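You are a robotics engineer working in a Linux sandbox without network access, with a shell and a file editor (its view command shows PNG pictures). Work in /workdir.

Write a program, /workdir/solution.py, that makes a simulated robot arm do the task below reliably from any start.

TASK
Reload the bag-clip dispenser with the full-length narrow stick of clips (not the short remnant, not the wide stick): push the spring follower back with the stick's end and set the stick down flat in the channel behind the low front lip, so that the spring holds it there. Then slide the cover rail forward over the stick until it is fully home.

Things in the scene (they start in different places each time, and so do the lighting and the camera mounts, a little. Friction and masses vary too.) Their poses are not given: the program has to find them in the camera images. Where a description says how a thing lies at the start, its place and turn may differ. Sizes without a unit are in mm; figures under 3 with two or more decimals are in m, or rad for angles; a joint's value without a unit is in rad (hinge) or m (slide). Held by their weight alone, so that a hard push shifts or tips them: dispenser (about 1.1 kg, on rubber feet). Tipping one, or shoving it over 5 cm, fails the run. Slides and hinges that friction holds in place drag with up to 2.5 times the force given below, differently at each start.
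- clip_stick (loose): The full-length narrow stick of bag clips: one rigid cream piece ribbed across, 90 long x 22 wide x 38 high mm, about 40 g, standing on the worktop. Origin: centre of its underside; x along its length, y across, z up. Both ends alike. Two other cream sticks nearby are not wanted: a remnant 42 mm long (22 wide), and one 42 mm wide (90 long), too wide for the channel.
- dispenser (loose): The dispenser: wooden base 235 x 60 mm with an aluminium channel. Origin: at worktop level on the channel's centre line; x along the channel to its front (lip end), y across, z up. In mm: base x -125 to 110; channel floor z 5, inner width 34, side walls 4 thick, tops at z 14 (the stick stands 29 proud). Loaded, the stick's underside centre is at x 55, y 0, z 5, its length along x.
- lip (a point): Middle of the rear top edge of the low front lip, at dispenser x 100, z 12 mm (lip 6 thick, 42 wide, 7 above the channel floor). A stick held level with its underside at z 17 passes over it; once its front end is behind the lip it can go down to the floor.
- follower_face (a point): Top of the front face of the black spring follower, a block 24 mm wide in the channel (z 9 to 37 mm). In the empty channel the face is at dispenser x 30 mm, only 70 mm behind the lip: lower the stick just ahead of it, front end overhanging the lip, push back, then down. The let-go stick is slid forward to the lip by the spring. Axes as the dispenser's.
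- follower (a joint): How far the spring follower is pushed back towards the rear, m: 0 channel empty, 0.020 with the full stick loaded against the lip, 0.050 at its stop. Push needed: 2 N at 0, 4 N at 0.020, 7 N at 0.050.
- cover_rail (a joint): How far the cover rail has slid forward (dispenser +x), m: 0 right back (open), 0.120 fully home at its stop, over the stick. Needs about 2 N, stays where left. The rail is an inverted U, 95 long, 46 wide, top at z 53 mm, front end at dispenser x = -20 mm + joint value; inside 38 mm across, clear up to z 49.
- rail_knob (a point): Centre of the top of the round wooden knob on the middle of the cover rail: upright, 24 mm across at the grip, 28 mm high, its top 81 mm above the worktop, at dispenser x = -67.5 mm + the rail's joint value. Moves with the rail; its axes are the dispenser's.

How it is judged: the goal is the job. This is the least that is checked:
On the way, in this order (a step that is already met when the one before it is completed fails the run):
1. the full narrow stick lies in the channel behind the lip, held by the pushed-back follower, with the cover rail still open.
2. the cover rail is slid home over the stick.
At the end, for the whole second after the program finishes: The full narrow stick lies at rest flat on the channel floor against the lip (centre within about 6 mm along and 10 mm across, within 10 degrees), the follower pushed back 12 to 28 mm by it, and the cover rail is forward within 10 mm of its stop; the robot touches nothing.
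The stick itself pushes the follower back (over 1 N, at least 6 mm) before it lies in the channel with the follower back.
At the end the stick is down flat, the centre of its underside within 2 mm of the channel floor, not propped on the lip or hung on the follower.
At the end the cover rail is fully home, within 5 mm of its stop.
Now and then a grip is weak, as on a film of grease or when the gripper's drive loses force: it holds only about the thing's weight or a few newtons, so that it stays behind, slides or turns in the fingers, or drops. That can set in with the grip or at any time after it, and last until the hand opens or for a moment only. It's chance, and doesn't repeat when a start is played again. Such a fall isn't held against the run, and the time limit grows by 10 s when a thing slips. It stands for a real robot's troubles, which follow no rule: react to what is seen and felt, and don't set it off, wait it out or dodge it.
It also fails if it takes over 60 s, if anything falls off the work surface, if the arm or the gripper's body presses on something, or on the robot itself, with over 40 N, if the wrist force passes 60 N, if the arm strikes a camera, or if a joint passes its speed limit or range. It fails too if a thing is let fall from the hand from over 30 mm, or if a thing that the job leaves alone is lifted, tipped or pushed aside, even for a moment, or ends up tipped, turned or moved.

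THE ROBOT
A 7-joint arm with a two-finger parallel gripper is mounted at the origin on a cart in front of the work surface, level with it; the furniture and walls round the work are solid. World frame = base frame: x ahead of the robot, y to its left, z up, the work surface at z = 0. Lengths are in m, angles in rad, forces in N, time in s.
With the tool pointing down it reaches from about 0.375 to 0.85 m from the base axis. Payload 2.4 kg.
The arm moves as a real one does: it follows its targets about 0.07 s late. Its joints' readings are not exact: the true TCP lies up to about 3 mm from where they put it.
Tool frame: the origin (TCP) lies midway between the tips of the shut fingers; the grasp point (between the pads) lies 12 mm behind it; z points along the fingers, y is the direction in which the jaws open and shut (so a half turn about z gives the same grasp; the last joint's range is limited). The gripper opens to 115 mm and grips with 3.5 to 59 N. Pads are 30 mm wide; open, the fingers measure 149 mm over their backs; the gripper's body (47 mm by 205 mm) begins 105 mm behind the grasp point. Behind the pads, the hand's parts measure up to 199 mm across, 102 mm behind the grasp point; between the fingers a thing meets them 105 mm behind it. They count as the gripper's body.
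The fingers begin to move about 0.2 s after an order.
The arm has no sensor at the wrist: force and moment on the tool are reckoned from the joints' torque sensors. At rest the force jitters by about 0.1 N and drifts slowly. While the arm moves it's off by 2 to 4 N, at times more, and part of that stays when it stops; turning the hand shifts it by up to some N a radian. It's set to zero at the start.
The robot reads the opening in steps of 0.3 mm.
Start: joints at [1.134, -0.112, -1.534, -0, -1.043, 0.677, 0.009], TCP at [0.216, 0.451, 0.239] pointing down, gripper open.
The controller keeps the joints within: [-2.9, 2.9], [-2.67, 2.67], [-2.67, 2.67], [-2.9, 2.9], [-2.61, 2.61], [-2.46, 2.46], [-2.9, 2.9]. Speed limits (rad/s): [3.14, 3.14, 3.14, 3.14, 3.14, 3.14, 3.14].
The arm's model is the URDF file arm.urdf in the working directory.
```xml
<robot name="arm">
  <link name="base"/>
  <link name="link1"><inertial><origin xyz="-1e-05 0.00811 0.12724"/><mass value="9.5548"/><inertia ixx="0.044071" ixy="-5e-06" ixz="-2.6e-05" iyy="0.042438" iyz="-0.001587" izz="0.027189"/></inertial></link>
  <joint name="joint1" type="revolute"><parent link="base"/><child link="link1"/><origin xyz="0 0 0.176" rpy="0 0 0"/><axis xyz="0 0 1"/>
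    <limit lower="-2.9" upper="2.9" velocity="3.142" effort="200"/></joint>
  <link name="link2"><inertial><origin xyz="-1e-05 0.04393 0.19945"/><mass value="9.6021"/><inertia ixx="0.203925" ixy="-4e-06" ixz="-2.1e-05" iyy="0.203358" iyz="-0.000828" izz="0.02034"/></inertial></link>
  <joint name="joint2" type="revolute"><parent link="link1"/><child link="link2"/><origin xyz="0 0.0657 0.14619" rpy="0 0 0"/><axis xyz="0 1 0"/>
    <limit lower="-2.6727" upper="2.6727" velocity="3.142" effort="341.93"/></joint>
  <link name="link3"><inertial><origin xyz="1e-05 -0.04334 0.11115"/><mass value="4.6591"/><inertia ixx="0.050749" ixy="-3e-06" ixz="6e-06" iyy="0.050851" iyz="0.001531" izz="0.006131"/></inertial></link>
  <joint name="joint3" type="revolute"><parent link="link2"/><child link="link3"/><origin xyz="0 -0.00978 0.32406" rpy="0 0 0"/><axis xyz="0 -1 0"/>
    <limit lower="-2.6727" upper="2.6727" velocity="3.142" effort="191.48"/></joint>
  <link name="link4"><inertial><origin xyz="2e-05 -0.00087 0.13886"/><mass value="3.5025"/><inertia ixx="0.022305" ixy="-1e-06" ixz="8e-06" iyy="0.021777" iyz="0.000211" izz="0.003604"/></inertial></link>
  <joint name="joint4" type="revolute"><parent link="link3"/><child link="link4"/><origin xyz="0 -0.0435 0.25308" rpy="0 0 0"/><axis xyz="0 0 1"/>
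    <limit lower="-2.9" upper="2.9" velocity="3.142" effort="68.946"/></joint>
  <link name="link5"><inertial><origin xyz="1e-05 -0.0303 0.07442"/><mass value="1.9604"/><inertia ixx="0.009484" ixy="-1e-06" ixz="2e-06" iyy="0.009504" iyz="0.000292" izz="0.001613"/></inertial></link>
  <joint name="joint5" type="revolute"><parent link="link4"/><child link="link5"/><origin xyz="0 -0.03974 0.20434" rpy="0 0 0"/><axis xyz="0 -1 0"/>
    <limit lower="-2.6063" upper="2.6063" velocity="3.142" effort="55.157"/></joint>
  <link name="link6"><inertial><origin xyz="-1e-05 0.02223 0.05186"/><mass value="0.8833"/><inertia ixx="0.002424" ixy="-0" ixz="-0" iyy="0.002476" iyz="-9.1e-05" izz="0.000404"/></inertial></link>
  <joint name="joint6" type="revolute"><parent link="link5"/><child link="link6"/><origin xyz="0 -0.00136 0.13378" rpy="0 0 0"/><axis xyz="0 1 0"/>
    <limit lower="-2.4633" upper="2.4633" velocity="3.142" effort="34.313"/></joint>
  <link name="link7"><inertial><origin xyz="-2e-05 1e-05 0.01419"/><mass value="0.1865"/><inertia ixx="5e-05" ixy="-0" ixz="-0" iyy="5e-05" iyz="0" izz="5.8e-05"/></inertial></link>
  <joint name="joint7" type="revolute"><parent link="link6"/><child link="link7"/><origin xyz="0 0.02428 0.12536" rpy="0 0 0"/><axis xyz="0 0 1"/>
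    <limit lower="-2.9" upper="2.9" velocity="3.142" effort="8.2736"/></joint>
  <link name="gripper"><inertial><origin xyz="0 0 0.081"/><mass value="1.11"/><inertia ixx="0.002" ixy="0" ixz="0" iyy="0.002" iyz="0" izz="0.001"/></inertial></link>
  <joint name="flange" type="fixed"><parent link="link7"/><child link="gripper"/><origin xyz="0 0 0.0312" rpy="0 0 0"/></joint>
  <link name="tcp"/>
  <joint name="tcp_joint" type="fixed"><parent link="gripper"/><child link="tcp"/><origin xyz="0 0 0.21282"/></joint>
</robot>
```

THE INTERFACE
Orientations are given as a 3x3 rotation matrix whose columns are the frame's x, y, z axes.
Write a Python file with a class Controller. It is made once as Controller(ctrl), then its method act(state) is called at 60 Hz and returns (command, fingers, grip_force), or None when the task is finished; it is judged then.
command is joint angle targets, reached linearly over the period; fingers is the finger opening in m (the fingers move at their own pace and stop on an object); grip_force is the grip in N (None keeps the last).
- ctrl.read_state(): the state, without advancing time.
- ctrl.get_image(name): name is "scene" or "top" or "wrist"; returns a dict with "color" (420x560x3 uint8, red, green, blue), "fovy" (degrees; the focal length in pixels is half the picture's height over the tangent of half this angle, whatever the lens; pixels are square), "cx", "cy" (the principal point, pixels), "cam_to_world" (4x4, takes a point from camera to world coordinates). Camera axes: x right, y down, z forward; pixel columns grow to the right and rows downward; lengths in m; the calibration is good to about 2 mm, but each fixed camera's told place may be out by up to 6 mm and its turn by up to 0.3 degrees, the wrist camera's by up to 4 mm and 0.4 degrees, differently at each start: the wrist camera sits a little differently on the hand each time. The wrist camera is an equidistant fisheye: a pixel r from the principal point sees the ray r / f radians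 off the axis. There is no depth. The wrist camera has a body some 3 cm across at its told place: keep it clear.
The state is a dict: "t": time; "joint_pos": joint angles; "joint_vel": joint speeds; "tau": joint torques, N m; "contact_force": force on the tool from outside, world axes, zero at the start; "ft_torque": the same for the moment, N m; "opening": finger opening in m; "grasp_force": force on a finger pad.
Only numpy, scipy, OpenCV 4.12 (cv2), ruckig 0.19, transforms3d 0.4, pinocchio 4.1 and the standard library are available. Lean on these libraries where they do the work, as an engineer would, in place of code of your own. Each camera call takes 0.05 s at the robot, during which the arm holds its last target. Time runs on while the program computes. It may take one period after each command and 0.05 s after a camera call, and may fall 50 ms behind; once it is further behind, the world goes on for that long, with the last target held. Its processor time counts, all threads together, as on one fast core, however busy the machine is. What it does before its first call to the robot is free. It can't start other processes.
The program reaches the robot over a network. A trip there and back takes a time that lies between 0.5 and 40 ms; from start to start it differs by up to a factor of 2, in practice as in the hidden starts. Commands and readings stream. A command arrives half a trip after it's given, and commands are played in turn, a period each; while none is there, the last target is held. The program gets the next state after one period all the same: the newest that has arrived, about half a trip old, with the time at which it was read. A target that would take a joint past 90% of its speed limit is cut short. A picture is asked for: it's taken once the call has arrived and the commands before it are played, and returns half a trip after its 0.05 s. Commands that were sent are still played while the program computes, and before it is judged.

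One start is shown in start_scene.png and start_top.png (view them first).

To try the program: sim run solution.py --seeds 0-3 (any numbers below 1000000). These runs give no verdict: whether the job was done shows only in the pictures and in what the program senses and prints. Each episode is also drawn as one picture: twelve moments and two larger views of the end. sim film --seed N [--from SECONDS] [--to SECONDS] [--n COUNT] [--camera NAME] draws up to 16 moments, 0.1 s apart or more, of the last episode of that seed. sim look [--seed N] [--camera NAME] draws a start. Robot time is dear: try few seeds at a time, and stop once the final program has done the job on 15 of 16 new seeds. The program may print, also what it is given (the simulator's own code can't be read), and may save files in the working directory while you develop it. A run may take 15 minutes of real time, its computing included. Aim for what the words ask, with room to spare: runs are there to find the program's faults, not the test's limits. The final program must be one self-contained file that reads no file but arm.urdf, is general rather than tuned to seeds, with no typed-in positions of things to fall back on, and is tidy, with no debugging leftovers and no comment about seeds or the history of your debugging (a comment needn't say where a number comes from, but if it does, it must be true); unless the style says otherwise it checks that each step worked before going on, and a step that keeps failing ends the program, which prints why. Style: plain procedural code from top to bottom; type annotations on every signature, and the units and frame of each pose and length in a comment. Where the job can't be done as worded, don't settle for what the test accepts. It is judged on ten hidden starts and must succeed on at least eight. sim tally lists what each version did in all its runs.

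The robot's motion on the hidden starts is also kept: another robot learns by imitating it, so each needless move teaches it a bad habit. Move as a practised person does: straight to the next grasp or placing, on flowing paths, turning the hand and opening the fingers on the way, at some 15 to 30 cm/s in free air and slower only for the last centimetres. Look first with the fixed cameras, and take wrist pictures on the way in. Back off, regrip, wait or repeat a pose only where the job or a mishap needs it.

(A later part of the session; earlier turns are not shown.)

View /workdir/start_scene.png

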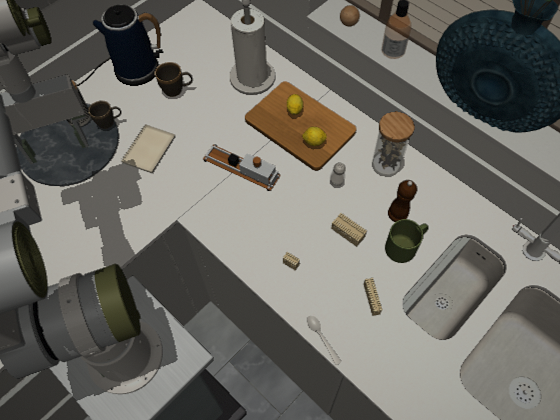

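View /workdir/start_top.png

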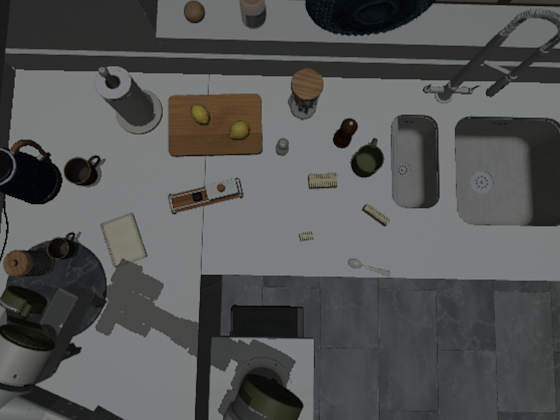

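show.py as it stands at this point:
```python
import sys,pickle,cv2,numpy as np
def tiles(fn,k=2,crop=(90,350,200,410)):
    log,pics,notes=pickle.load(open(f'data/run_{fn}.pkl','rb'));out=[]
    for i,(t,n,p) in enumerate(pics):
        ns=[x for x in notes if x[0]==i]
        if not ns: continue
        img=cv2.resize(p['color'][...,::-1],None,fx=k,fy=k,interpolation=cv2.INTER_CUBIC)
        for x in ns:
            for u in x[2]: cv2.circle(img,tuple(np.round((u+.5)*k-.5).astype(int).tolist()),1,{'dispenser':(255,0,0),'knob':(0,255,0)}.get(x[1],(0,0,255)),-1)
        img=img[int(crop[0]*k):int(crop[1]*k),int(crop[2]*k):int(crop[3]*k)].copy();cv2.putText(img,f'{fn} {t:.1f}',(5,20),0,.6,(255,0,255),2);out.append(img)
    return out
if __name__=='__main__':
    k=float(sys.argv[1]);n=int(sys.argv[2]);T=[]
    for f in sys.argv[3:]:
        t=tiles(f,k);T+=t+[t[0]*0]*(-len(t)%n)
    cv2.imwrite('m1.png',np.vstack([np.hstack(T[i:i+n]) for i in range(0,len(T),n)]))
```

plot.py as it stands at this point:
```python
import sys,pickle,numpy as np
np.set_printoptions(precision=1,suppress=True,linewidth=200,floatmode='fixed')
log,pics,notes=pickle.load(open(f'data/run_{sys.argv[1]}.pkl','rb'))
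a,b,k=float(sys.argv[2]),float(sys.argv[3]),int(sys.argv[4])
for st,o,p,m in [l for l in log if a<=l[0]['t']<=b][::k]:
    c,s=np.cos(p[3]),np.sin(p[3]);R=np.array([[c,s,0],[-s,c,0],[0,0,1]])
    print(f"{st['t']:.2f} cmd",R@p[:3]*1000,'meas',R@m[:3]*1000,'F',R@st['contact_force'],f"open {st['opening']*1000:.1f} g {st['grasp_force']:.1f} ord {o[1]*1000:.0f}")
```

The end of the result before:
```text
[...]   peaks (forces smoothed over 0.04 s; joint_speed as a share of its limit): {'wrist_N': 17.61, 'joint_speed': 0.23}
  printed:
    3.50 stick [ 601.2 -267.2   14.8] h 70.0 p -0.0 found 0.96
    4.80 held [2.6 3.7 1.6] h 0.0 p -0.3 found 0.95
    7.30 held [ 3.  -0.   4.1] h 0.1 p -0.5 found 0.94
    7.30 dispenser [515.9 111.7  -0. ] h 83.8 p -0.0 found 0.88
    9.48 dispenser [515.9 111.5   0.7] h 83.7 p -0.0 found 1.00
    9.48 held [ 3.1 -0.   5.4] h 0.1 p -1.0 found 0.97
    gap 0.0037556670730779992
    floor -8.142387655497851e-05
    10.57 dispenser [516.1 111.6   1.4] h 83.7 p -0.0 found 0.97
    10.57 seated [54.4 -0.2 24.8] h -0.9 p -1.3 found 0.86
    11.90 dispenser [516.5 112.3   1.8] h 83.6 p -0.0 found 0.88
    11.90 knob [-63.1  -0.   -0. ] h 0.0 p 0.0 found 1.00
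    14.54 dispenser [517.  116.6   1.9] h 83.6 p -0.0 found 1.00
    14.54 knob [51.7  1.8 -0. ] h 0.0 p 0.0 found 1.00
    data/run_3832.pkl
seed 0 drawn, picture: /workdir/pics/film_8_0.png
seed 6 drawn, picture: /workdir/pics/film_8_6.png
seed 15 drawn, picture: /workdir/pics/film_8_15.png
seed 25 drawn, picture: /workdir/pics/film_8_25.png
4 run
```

```bash
cd /workdir; python show.py 1.4 7 7842 9862 3315 3832; python plot.py 7842 6.9 9.6 5;  python plot.py 7842 11.1 14 5;  python plot.py 9862 11.1 13.6 6
```

View /workdir/m1.png

```text
6.90 cmd [ 335.5 -433.7   45.8] meas [ 336.3 -433.5   50.4] F [-0.2  0.7  0.4] open 21.9 g 40.0 ord 0
6.98 cmd [ 334.6 -433.7   44.5] meas [ 335.3 -432.1   45.1] F [-0.4  2.0 -2.0] open 21.9 g 40.0 ord 0
7.07 cmd [ 332.8 -433.7   43.8] meas [ 335.9 -433.0   44.5] F [-0.4  1.6 -1.0] open 21.9 g 40.0 ord 0
7.15 cmd [ 330.6 -433.7   42.9] meas [ 335.6 -432.8   43.3] F [0.5 1.3 0.1] open 21.9 g 40.0 ord 0
7.23 cmd [ 328.2 -433.7   42.0] meas [ 332.3 -431.7   40.9] F [ 0.9  0.8 -2.1] open 21.9 g 40.0 ord 0
7.32 cmd [ 325.9 -433.7   41.1] meas [ 329.9 -432.5   40.5] F [-0.2  0.4 -1.5] open 21.9 g 40.0 ord 0
7.40 cmd [ 323.6 -433.7   40.2] meas [ 327.7 -433.6   40.6] F [-0.0  0.5 -1.0] open 21.9 g 40.0 ord 0
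7.48 cmd [ 321.2 -433.7   39.3] meas [ 326.7 -434.5   40.4] F [ 3.3  0.6 -1.2] open 21.9 g 40.0 ord 0
7.57 cmd [ 318.9 -433.7   38.4] meas [ 324.4 -435.1   39.9] F [ 4.6  0.9 -0.3] open 21.9 g 40.0 ord 0
7.65 cmd [ 316.6 -433.7   37.5] meas [ 321.9 -435.2   39.2] F [ 4.8  0.2 -0.4] open 21.9 g 40.0 ord 0
7.73 cmd [ 314.2 -433.7   36.6] meas [ 319.2 -435.0   38.2] F [ 5.5  0.5 -1.0] open 21.9 g 40.0 ord 0
7.82 cmd [ 311.9 -433.7   35.7] meas [ 316.4 -434.6   37.2] F [ 4.6  0.1 -0.2] open 21.9 g 40.0 ord 0
7.90 cmd [ 309.6 -433.7   34.8] meas [ 313.5 -434.4   36.2] F [5.6 0.3 0.3] open 21.9 g 40.0 ord 0
7.98 cmd [ 307.4 -433.7   33.9] meas [ 310.9 -434.2   35.2] F [4.9 0.7 0.3] open 21.9 g 40.0 ord 0
8.07 cmd [ 305.7 -433.7   33.3] meas [ 308.4 -434.1   34.2] F [5.7 0.5 0.2] open 21.9 g 40.0 ord 0
8.15 cmd [ 304.9 -433.7   32.9] meas [ 306.2 -433.9   33.5] F [5.5 0.6 0.1] open 21.9 g 40.0 ord 0
8.23 cmd [ 304.7 -433.7   32.9] meas [ 304.9 -433.8   33.0] F [4.4 0.8 0.5] open 21.9 g 40.0 ord 0
8.39 cmd [ 304.8 -433.7   32.9] meas [ 304.6 -433.7   32.9] F [4.1 1.0 0.5] open 21.9 g 40.0 ord 0
8.47 cmd [ 305.5 -433.4   32.5] meas [ 305.3 -433.2   32.9] F [4.1 0.9 0.6] open 21.9 g 40.0 ord 0
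8.56 cmd [ 306.3 -433.1   31.4] meas [ 306.0 -432.8   32.9] F [4.2 0.9 0.6] open 21.9 g 40.0 ord 0
8.64 cmd [ 306.3 -433.1   29.3] meas [ 306.1 -432.8   32.9] F [3.8 1.3 0.7] open 21.9 g 40.0 ord 0
8.72 cmd [ 306.3 -433.1   26.9] meas [ 306.2 -432.9   32.3] F [3.9 1.3 1.0] open 21.9 g 40.0 ord 0
8.81 cmd [ 306.3 -433.1   24.4] meas [ 306.4 -433.2   29.5] F [4.4 0.9 0.2] open 21.9 g 40.0 ord 0
8.89 cmd [ 306.3 -433.1   21.9] meas [ 306.3 -432.9   26.0] F [ 4.7  1.3 -0.0] open 21.9 g 40.0 ord 0
8.97 cmd [ 306.3 -433.1   19.4] meas [ 306.1 -432.8   22.8] F [3.1 0.5 0.5] open 21.9 g 40.0 ord 0
9.06 cmd [ 306.3 -433.1   17.4] meas [ 306.2 -433.0   21.1] F [2.1 3.5 5.7] open 21.9 g 40.0 ord 0
9.14 cmd [ 306.3 -433.1   17.8] meas [ 306.2 -433.1   21.0] F [ 0.5  5.5 21.4] open 21.9 g 40.0 ord 52
9.22 cmd [ 306.3 -433.1   19.5] meas [ 306.2 -433.1   21.0] F [ 0.2  5.4 21.7] open 21.9 g 40.0 ord 52
9.31 cmd [ 306.2 -433.1   20.9] meas [ 306.2 -433.4   20.8] F [0.8 3.4 2.7] open 22.2 g 0.1 ord 52
9.39 cmd [ 306.2 -433.1   21.0] meas [ 302.2 -430.5   17.0] F [-2.0  2.3 -3.3] open 29.4 g 0.0 ord 52
9.54 cmd [ 306.2 -433.1   21.4] meas [ 303.4 -432.0   18.4] F [-1.0  0.6 -0.8] open 47.2 g 0.0 ord 52
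11.10 cmd [ 199.2 -432.9   62.0] meas [ 195.6 -433.1   62.8] F [-0.9  0.9 -1.0] open 46.2 g 0.0 ord 0
11.18 cmd [ 200.0 -432.9   62.0] meas [ 197.4 -432.0   62.2] F [-0.1  0.9 -1.4] open 36.6 g 0.0 ord 0
11.27 cmd [ 200.1 -432.9   62.0] meas [ 197.8 -431.8   61.0] F [-2.9 -0.9 -0.5] open 26.3 g 1.1 ord 0
11.35 cmd [ 200.2 -432.8   61.9] meas [ 198.3 -432.8   61.1] F [-3.1 -0.8 -4.9] open 23.3 g 40.0 ord 0
11.43 cmd [ 201.6 -432.8   61.7] meas [ 198.3 -432.8   61.1] F [-4.0 -0.8 -2.6] open 23.3 g 40.0 ord 0
11.52 cmd [ 205.8 -432.7   61.5] meas [ 199.1 -432.5   61.1] F [-5.8 -0.6 -1.7] open 23.3 g 40.0 ord 0
11.60 cmd [ 213.3 -432.7   61.4] meas [ 202.5 -432.1   61.1] F [-6.3 -0.0  0.4] open 23.3 g 40.0 ord 0
11.68 cmd [ 222.8 -432.6   61.3] meas [ 209.4 -432.0   61.1] F [-6.6 -1.1  0.9] open 23.3 g 40.0 ord 0
11.77 cmd [ 232.8 -432.6   61.3] meas [ 218.7 -432.0   61.1] F [-6.3 -0.2  1.1] open 23.3 g 40.0 ord 0
11.85 cmd [ 242.8 -432.5   61.3] meas [ 228.9 -431.9   61.1] F [-6.6 -0.6  2.0] open 23.3 g 40.0 ord 0
11.93 cmd [ 252.8 -432.5   61.3] meas [ 238.9 -431.8   61.1] F [-5.4 -0.9  3.0] open 23.3 g 40.0 ord 0
12.02 cmd [ 262.8 -432.4   61.4] meas [ 248.9 -431.8   61.1] F [-7.8 -0.4  2.3] open 23.3 g 40.0 ord 0
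12.10 cmd [ 272.8 -432.4   61.5] meas [ 258.9 -431.7   61.1] F [-6.4 -0.3  3.3] open 23.3 g 40.0 ord 0
12.18 cmd [ 282.7 -432.3   61.5] meas [ 268.8 -431.6   61.1] F [-6.0 -0.2  2.0] open 23.3 g 40.0 ord 0
12.27 cmd [ 291.4 -432.2   61.6] meas [ 278.8 -431.5   61.1] F [-5.9  1.2  2.5] open 23.3 g 40.0 ord 0
12.35 cmd [ 297.4 -432.1   61.8] meas [ 287.9 -431.5   61.1] F [-5.2  0.2  4.2] open 23.3 g 40.0 ord 0
12.43 cmd [ 300.8 -432.0   62.0] meas [ 294.8 -431.4   61.1] F [-4.5 -1.0  2.1] open 23.3 g 40.0 ord 0
12.52 cmd [ 303.1 -432.0   62.2] meas [ 298.6 -431.4   61.1] F [-4.6 -1.6  1.2] open 23.3 g 40.0 ord 0
12.60 cmd [ 305.5 -432.0   62.2] meas [ 300.8 -431.4   61.1] F [-4.5 -1.4 -0.4] open 23.3 g 40.0 ord 0
12.68 cmd [ 308.0 -432.0   62.2] meas [ 302.9 -431.3   61.1] F [-5.7 -1.1 -1.0] open 23.3 g 40.0 ord 0
12.77 cmd [ 310.5 -431.9   62.2] meas [ 305.4 -431.3   61.1] F [-4.1 -1.1 -0.6] open 23.3 g 40.0 ord 0
12.85 cmd [ 313.0 -431.9   62.2] meas [ 307.9 -431.3   61.1] F [-5.2 -1.3 -0.0] open 23.3 g 40.0 ord 0
12.93 cmd [ 315.5 -431.9   62.2] meas [ 310.4 -431.3   61.1] F [-6.0 -1.3  0.0] open 23.3 g 40.0 ord 0
13.02 cmd [ 315.1 -431.9   62.1] meas [ 312.2 -430.8   61.1] F [-6.7 -1.2  1.1] open 23.3 g 40.0 ord 52
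13.10 cmd [ 313.2 -431.6   61.7] meas [ 313.1 -430.5   61.1] F [-4.4 -0.4  1.0] open 23.3 g 40.0 ord 52
13.18 cmd [ 311.2 -431.3   61.2] meas [ 313.2 -430.5   61.1] F [-4.6 -0.4  0.9] open 23.6 g 1.8 ord 52
13.27 cmd [ 310.8 -431.3   61.1] meas [ 315.3 -429.8   60.9] F [-0.3  1.3 -1.3] open 30.8 g 0.0 ord 52
13.42 cmd [ 310.8 -431.3   61.5] meas [ 313.7 -429.9   60.8] F [-0.6  2.3 -0.4] open 48.2 g 0.0 ord 52
13.50 cmd [ 310.8 -431.3   64.2] meas [ 313.2 -430.4   61.1] F [-0.4  2.3 -0.5] open 51.3 g 0.0 ord 52
13.58 cmd [ 310.8 -431.3   70.9] meas [ 313.1 -431.1   62.5] F [-0.3  0.4 -1.2] open 52.0 g 0.0 ord 52
13.67 cmd [ 310.8 -431.3   80.1] meas [ 311.3 -429.3   66.1] F [ 0.5  1.1 -2.0] open 52.0 g 0.0 ord 52
13.75 cmd [ 310.8 -431.3   89.6] meas [ 310.3 -428.4   75.3] F [ 0.1  0.6 -2.1] open 52.0 g 0.0 ord 52
13.83 cmd [ 310.8 -431.3   97.0] meas [ 311.9 -431.2   87.8] F [-0.6  1.1 -0.5] open 52.0 g 0.0 ord 52
13.92 cmd [ 310.8 -431.3  100.5] meas [ 312.2 -432.4   97.3] F [-1.1  1.1 -0.5] open 52.0 g 0.0 ord 52
14.00 cmd [ 310.8 -431.3  101.1] meas [ 312.0 -432.4  101.7] F [0.8 1.1 0.1] open 52.0 g 0.0 ord 52
11.10 cmd [ 140.1 -457.3   62.0] meas [ 138.7 -457.1   62.9] F [-0.6  2.4 -0.5] open 47.9 g 0.0 ord 0
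11.20 cmd [ 140.1 -457.3   62.0] meas [ 138.8 -457.0   62.9] F [-0.3  1.9 -0.2] open 36.6 g 0.0 ord 0
11.30 cmd [ 140.1 -457.3   62.0] meas [ 138.7 -457.1   62.8] F [-0.9  3.1  1.2] open 24.3 g 1.8 ord 0
11.40 cmd [ 140.6 -457.3   61.6] meas [ 138.7 -457.3   62.8] F [-1.8  1.5  4.6] open 23.3 g 40.0 ord 0
11.50 cmd [ 143.7 -457.3   61.6] meas [ 138.8 -457.4   62.7] F [-4.8  1.9 10.6] open 23.3 g 40.0 ord 0
11.60 cmd [ 151.6 -457.2   62.0] meas [ 141.7 -457.3   62.7] F [-6.2  2.0 13.6] open 23.3 g 40.0 ord 0
11.70 cmd [ 162.8 -457.1   62.3] meas [ 149.5 -457.3   62.7] F [-6.1  2.9 13.7] open 23.3 g 40.0 ord 0
11.80 cmd [ 174.8 -457.1   62.5] meas [ 160.8 -457.2   62.7] F [-6.9  2.5 11.6] open 23.3 g 40.0 ord 0
11.90 cmd [ 186.8 -457.0   62.6] meas [ 173.0 -457.1   62.7] F [-5.5  2.8 11.5] open 23.3 g 40.0 ord 0
12.00 cmd [ 198.8 -457.0   62.7] meas [ 185.1 -457.0   62.7] F [-5.2  2.4 11.2] open 23.3 g 40.0 ord 0
12.10 cmd [ 210.8 -456.9   62.8] meas [ 197.0 -457.0   62.7] F [-6.7  2.2 10.1] open 23.3 g 40.0 ord 0
12.20 cmd [ 222.8 -456.9   62.9] meas [ 209.0 -456.9   62.7] F [-6.4  2.0 10.7] open 23.3 g 40.0 ord 0
12.30 cmd [ 233.7 -456.8   63.0] meas [ 220.9 -456.8   62.7] F [-6.2  2.1 10.8] open 23.3 g 40.0 ord 0
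12.40 cmd [ 241.1 -456.8   63.3] meas [ 232.0 -456.7   62.7] F [-5.3  2.2 11.5] open 23.3 g 40.0 ord 0
12.50 cmd [ 244.7 -456.8   63.5] meas [ 239.5 -456.7   62.7] F [-4.7  0.9 10.3] open 23.3 g 40.0 ord 0
12.60 cmd [ 247.4 -456.9   63.7] meas [ 243.0 -456.6   62.7] F [-5.7  0.1  8.6] open 23.3 g 40.0 ord 0
12.70 cmd [ 250.3 -456.9   63.7] meas [ 245.3 -456.6   62.8] F [-6.0  0.8  7.2] open 23.3 g 40.0 ord 0
12.80 cmd [ 253.3 -457.0   63.7] meas [ 248.1 -456.6   62.8] F [-5.5  0.9  7.6] open 23.3 g 40.0 ord 0
12.90 cmd [ 256.3 -457.0   63.7] meas [ 251.1 -456.6   62.7] F [-4.1  1.1  8.0] open 23.3 g 40.0 ord 0
13.00 cmd [ 259.3 -457.0   63.8] meas [ 252.7 -456.5   62.7] F [-9.4 -0.3  8.8] open 23.3 g 40.0 ord 0
13.10 cmd [ 261.8 -457.1   63.9] meas [ 255.0 -456.1   62.7] F [-10.3   0.9   8.9] open 23.3 g 40.0 ord 52
13.20 cmd [ 260.8 -457.0   63.7] meas [ 257.8 -455.8   62.7] F [-8.2  0.9  9.7] open 23.3 g 40.0 ord 52
13.30 cmd [ 257.5 -456.5   63.1] meas [ 257.9 -455.8   62.7] F [-8.0  1.0  9.9] open 23.3 g 40.0 ord 52
13.40 cmd [ 255.2 -456.1   62.8] meas [ 259.8 -454.9   61.1] F [ 1.2  1.1 -1.1] open 29.1 g 0.0 ord 52
13.57 cmd [ 255.0 -456.1   63.1] meas [ 256.6 -454.6   61.2] F [-1.0  2.0 -0.0] open 48.2 g 0.0 ord 52
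```

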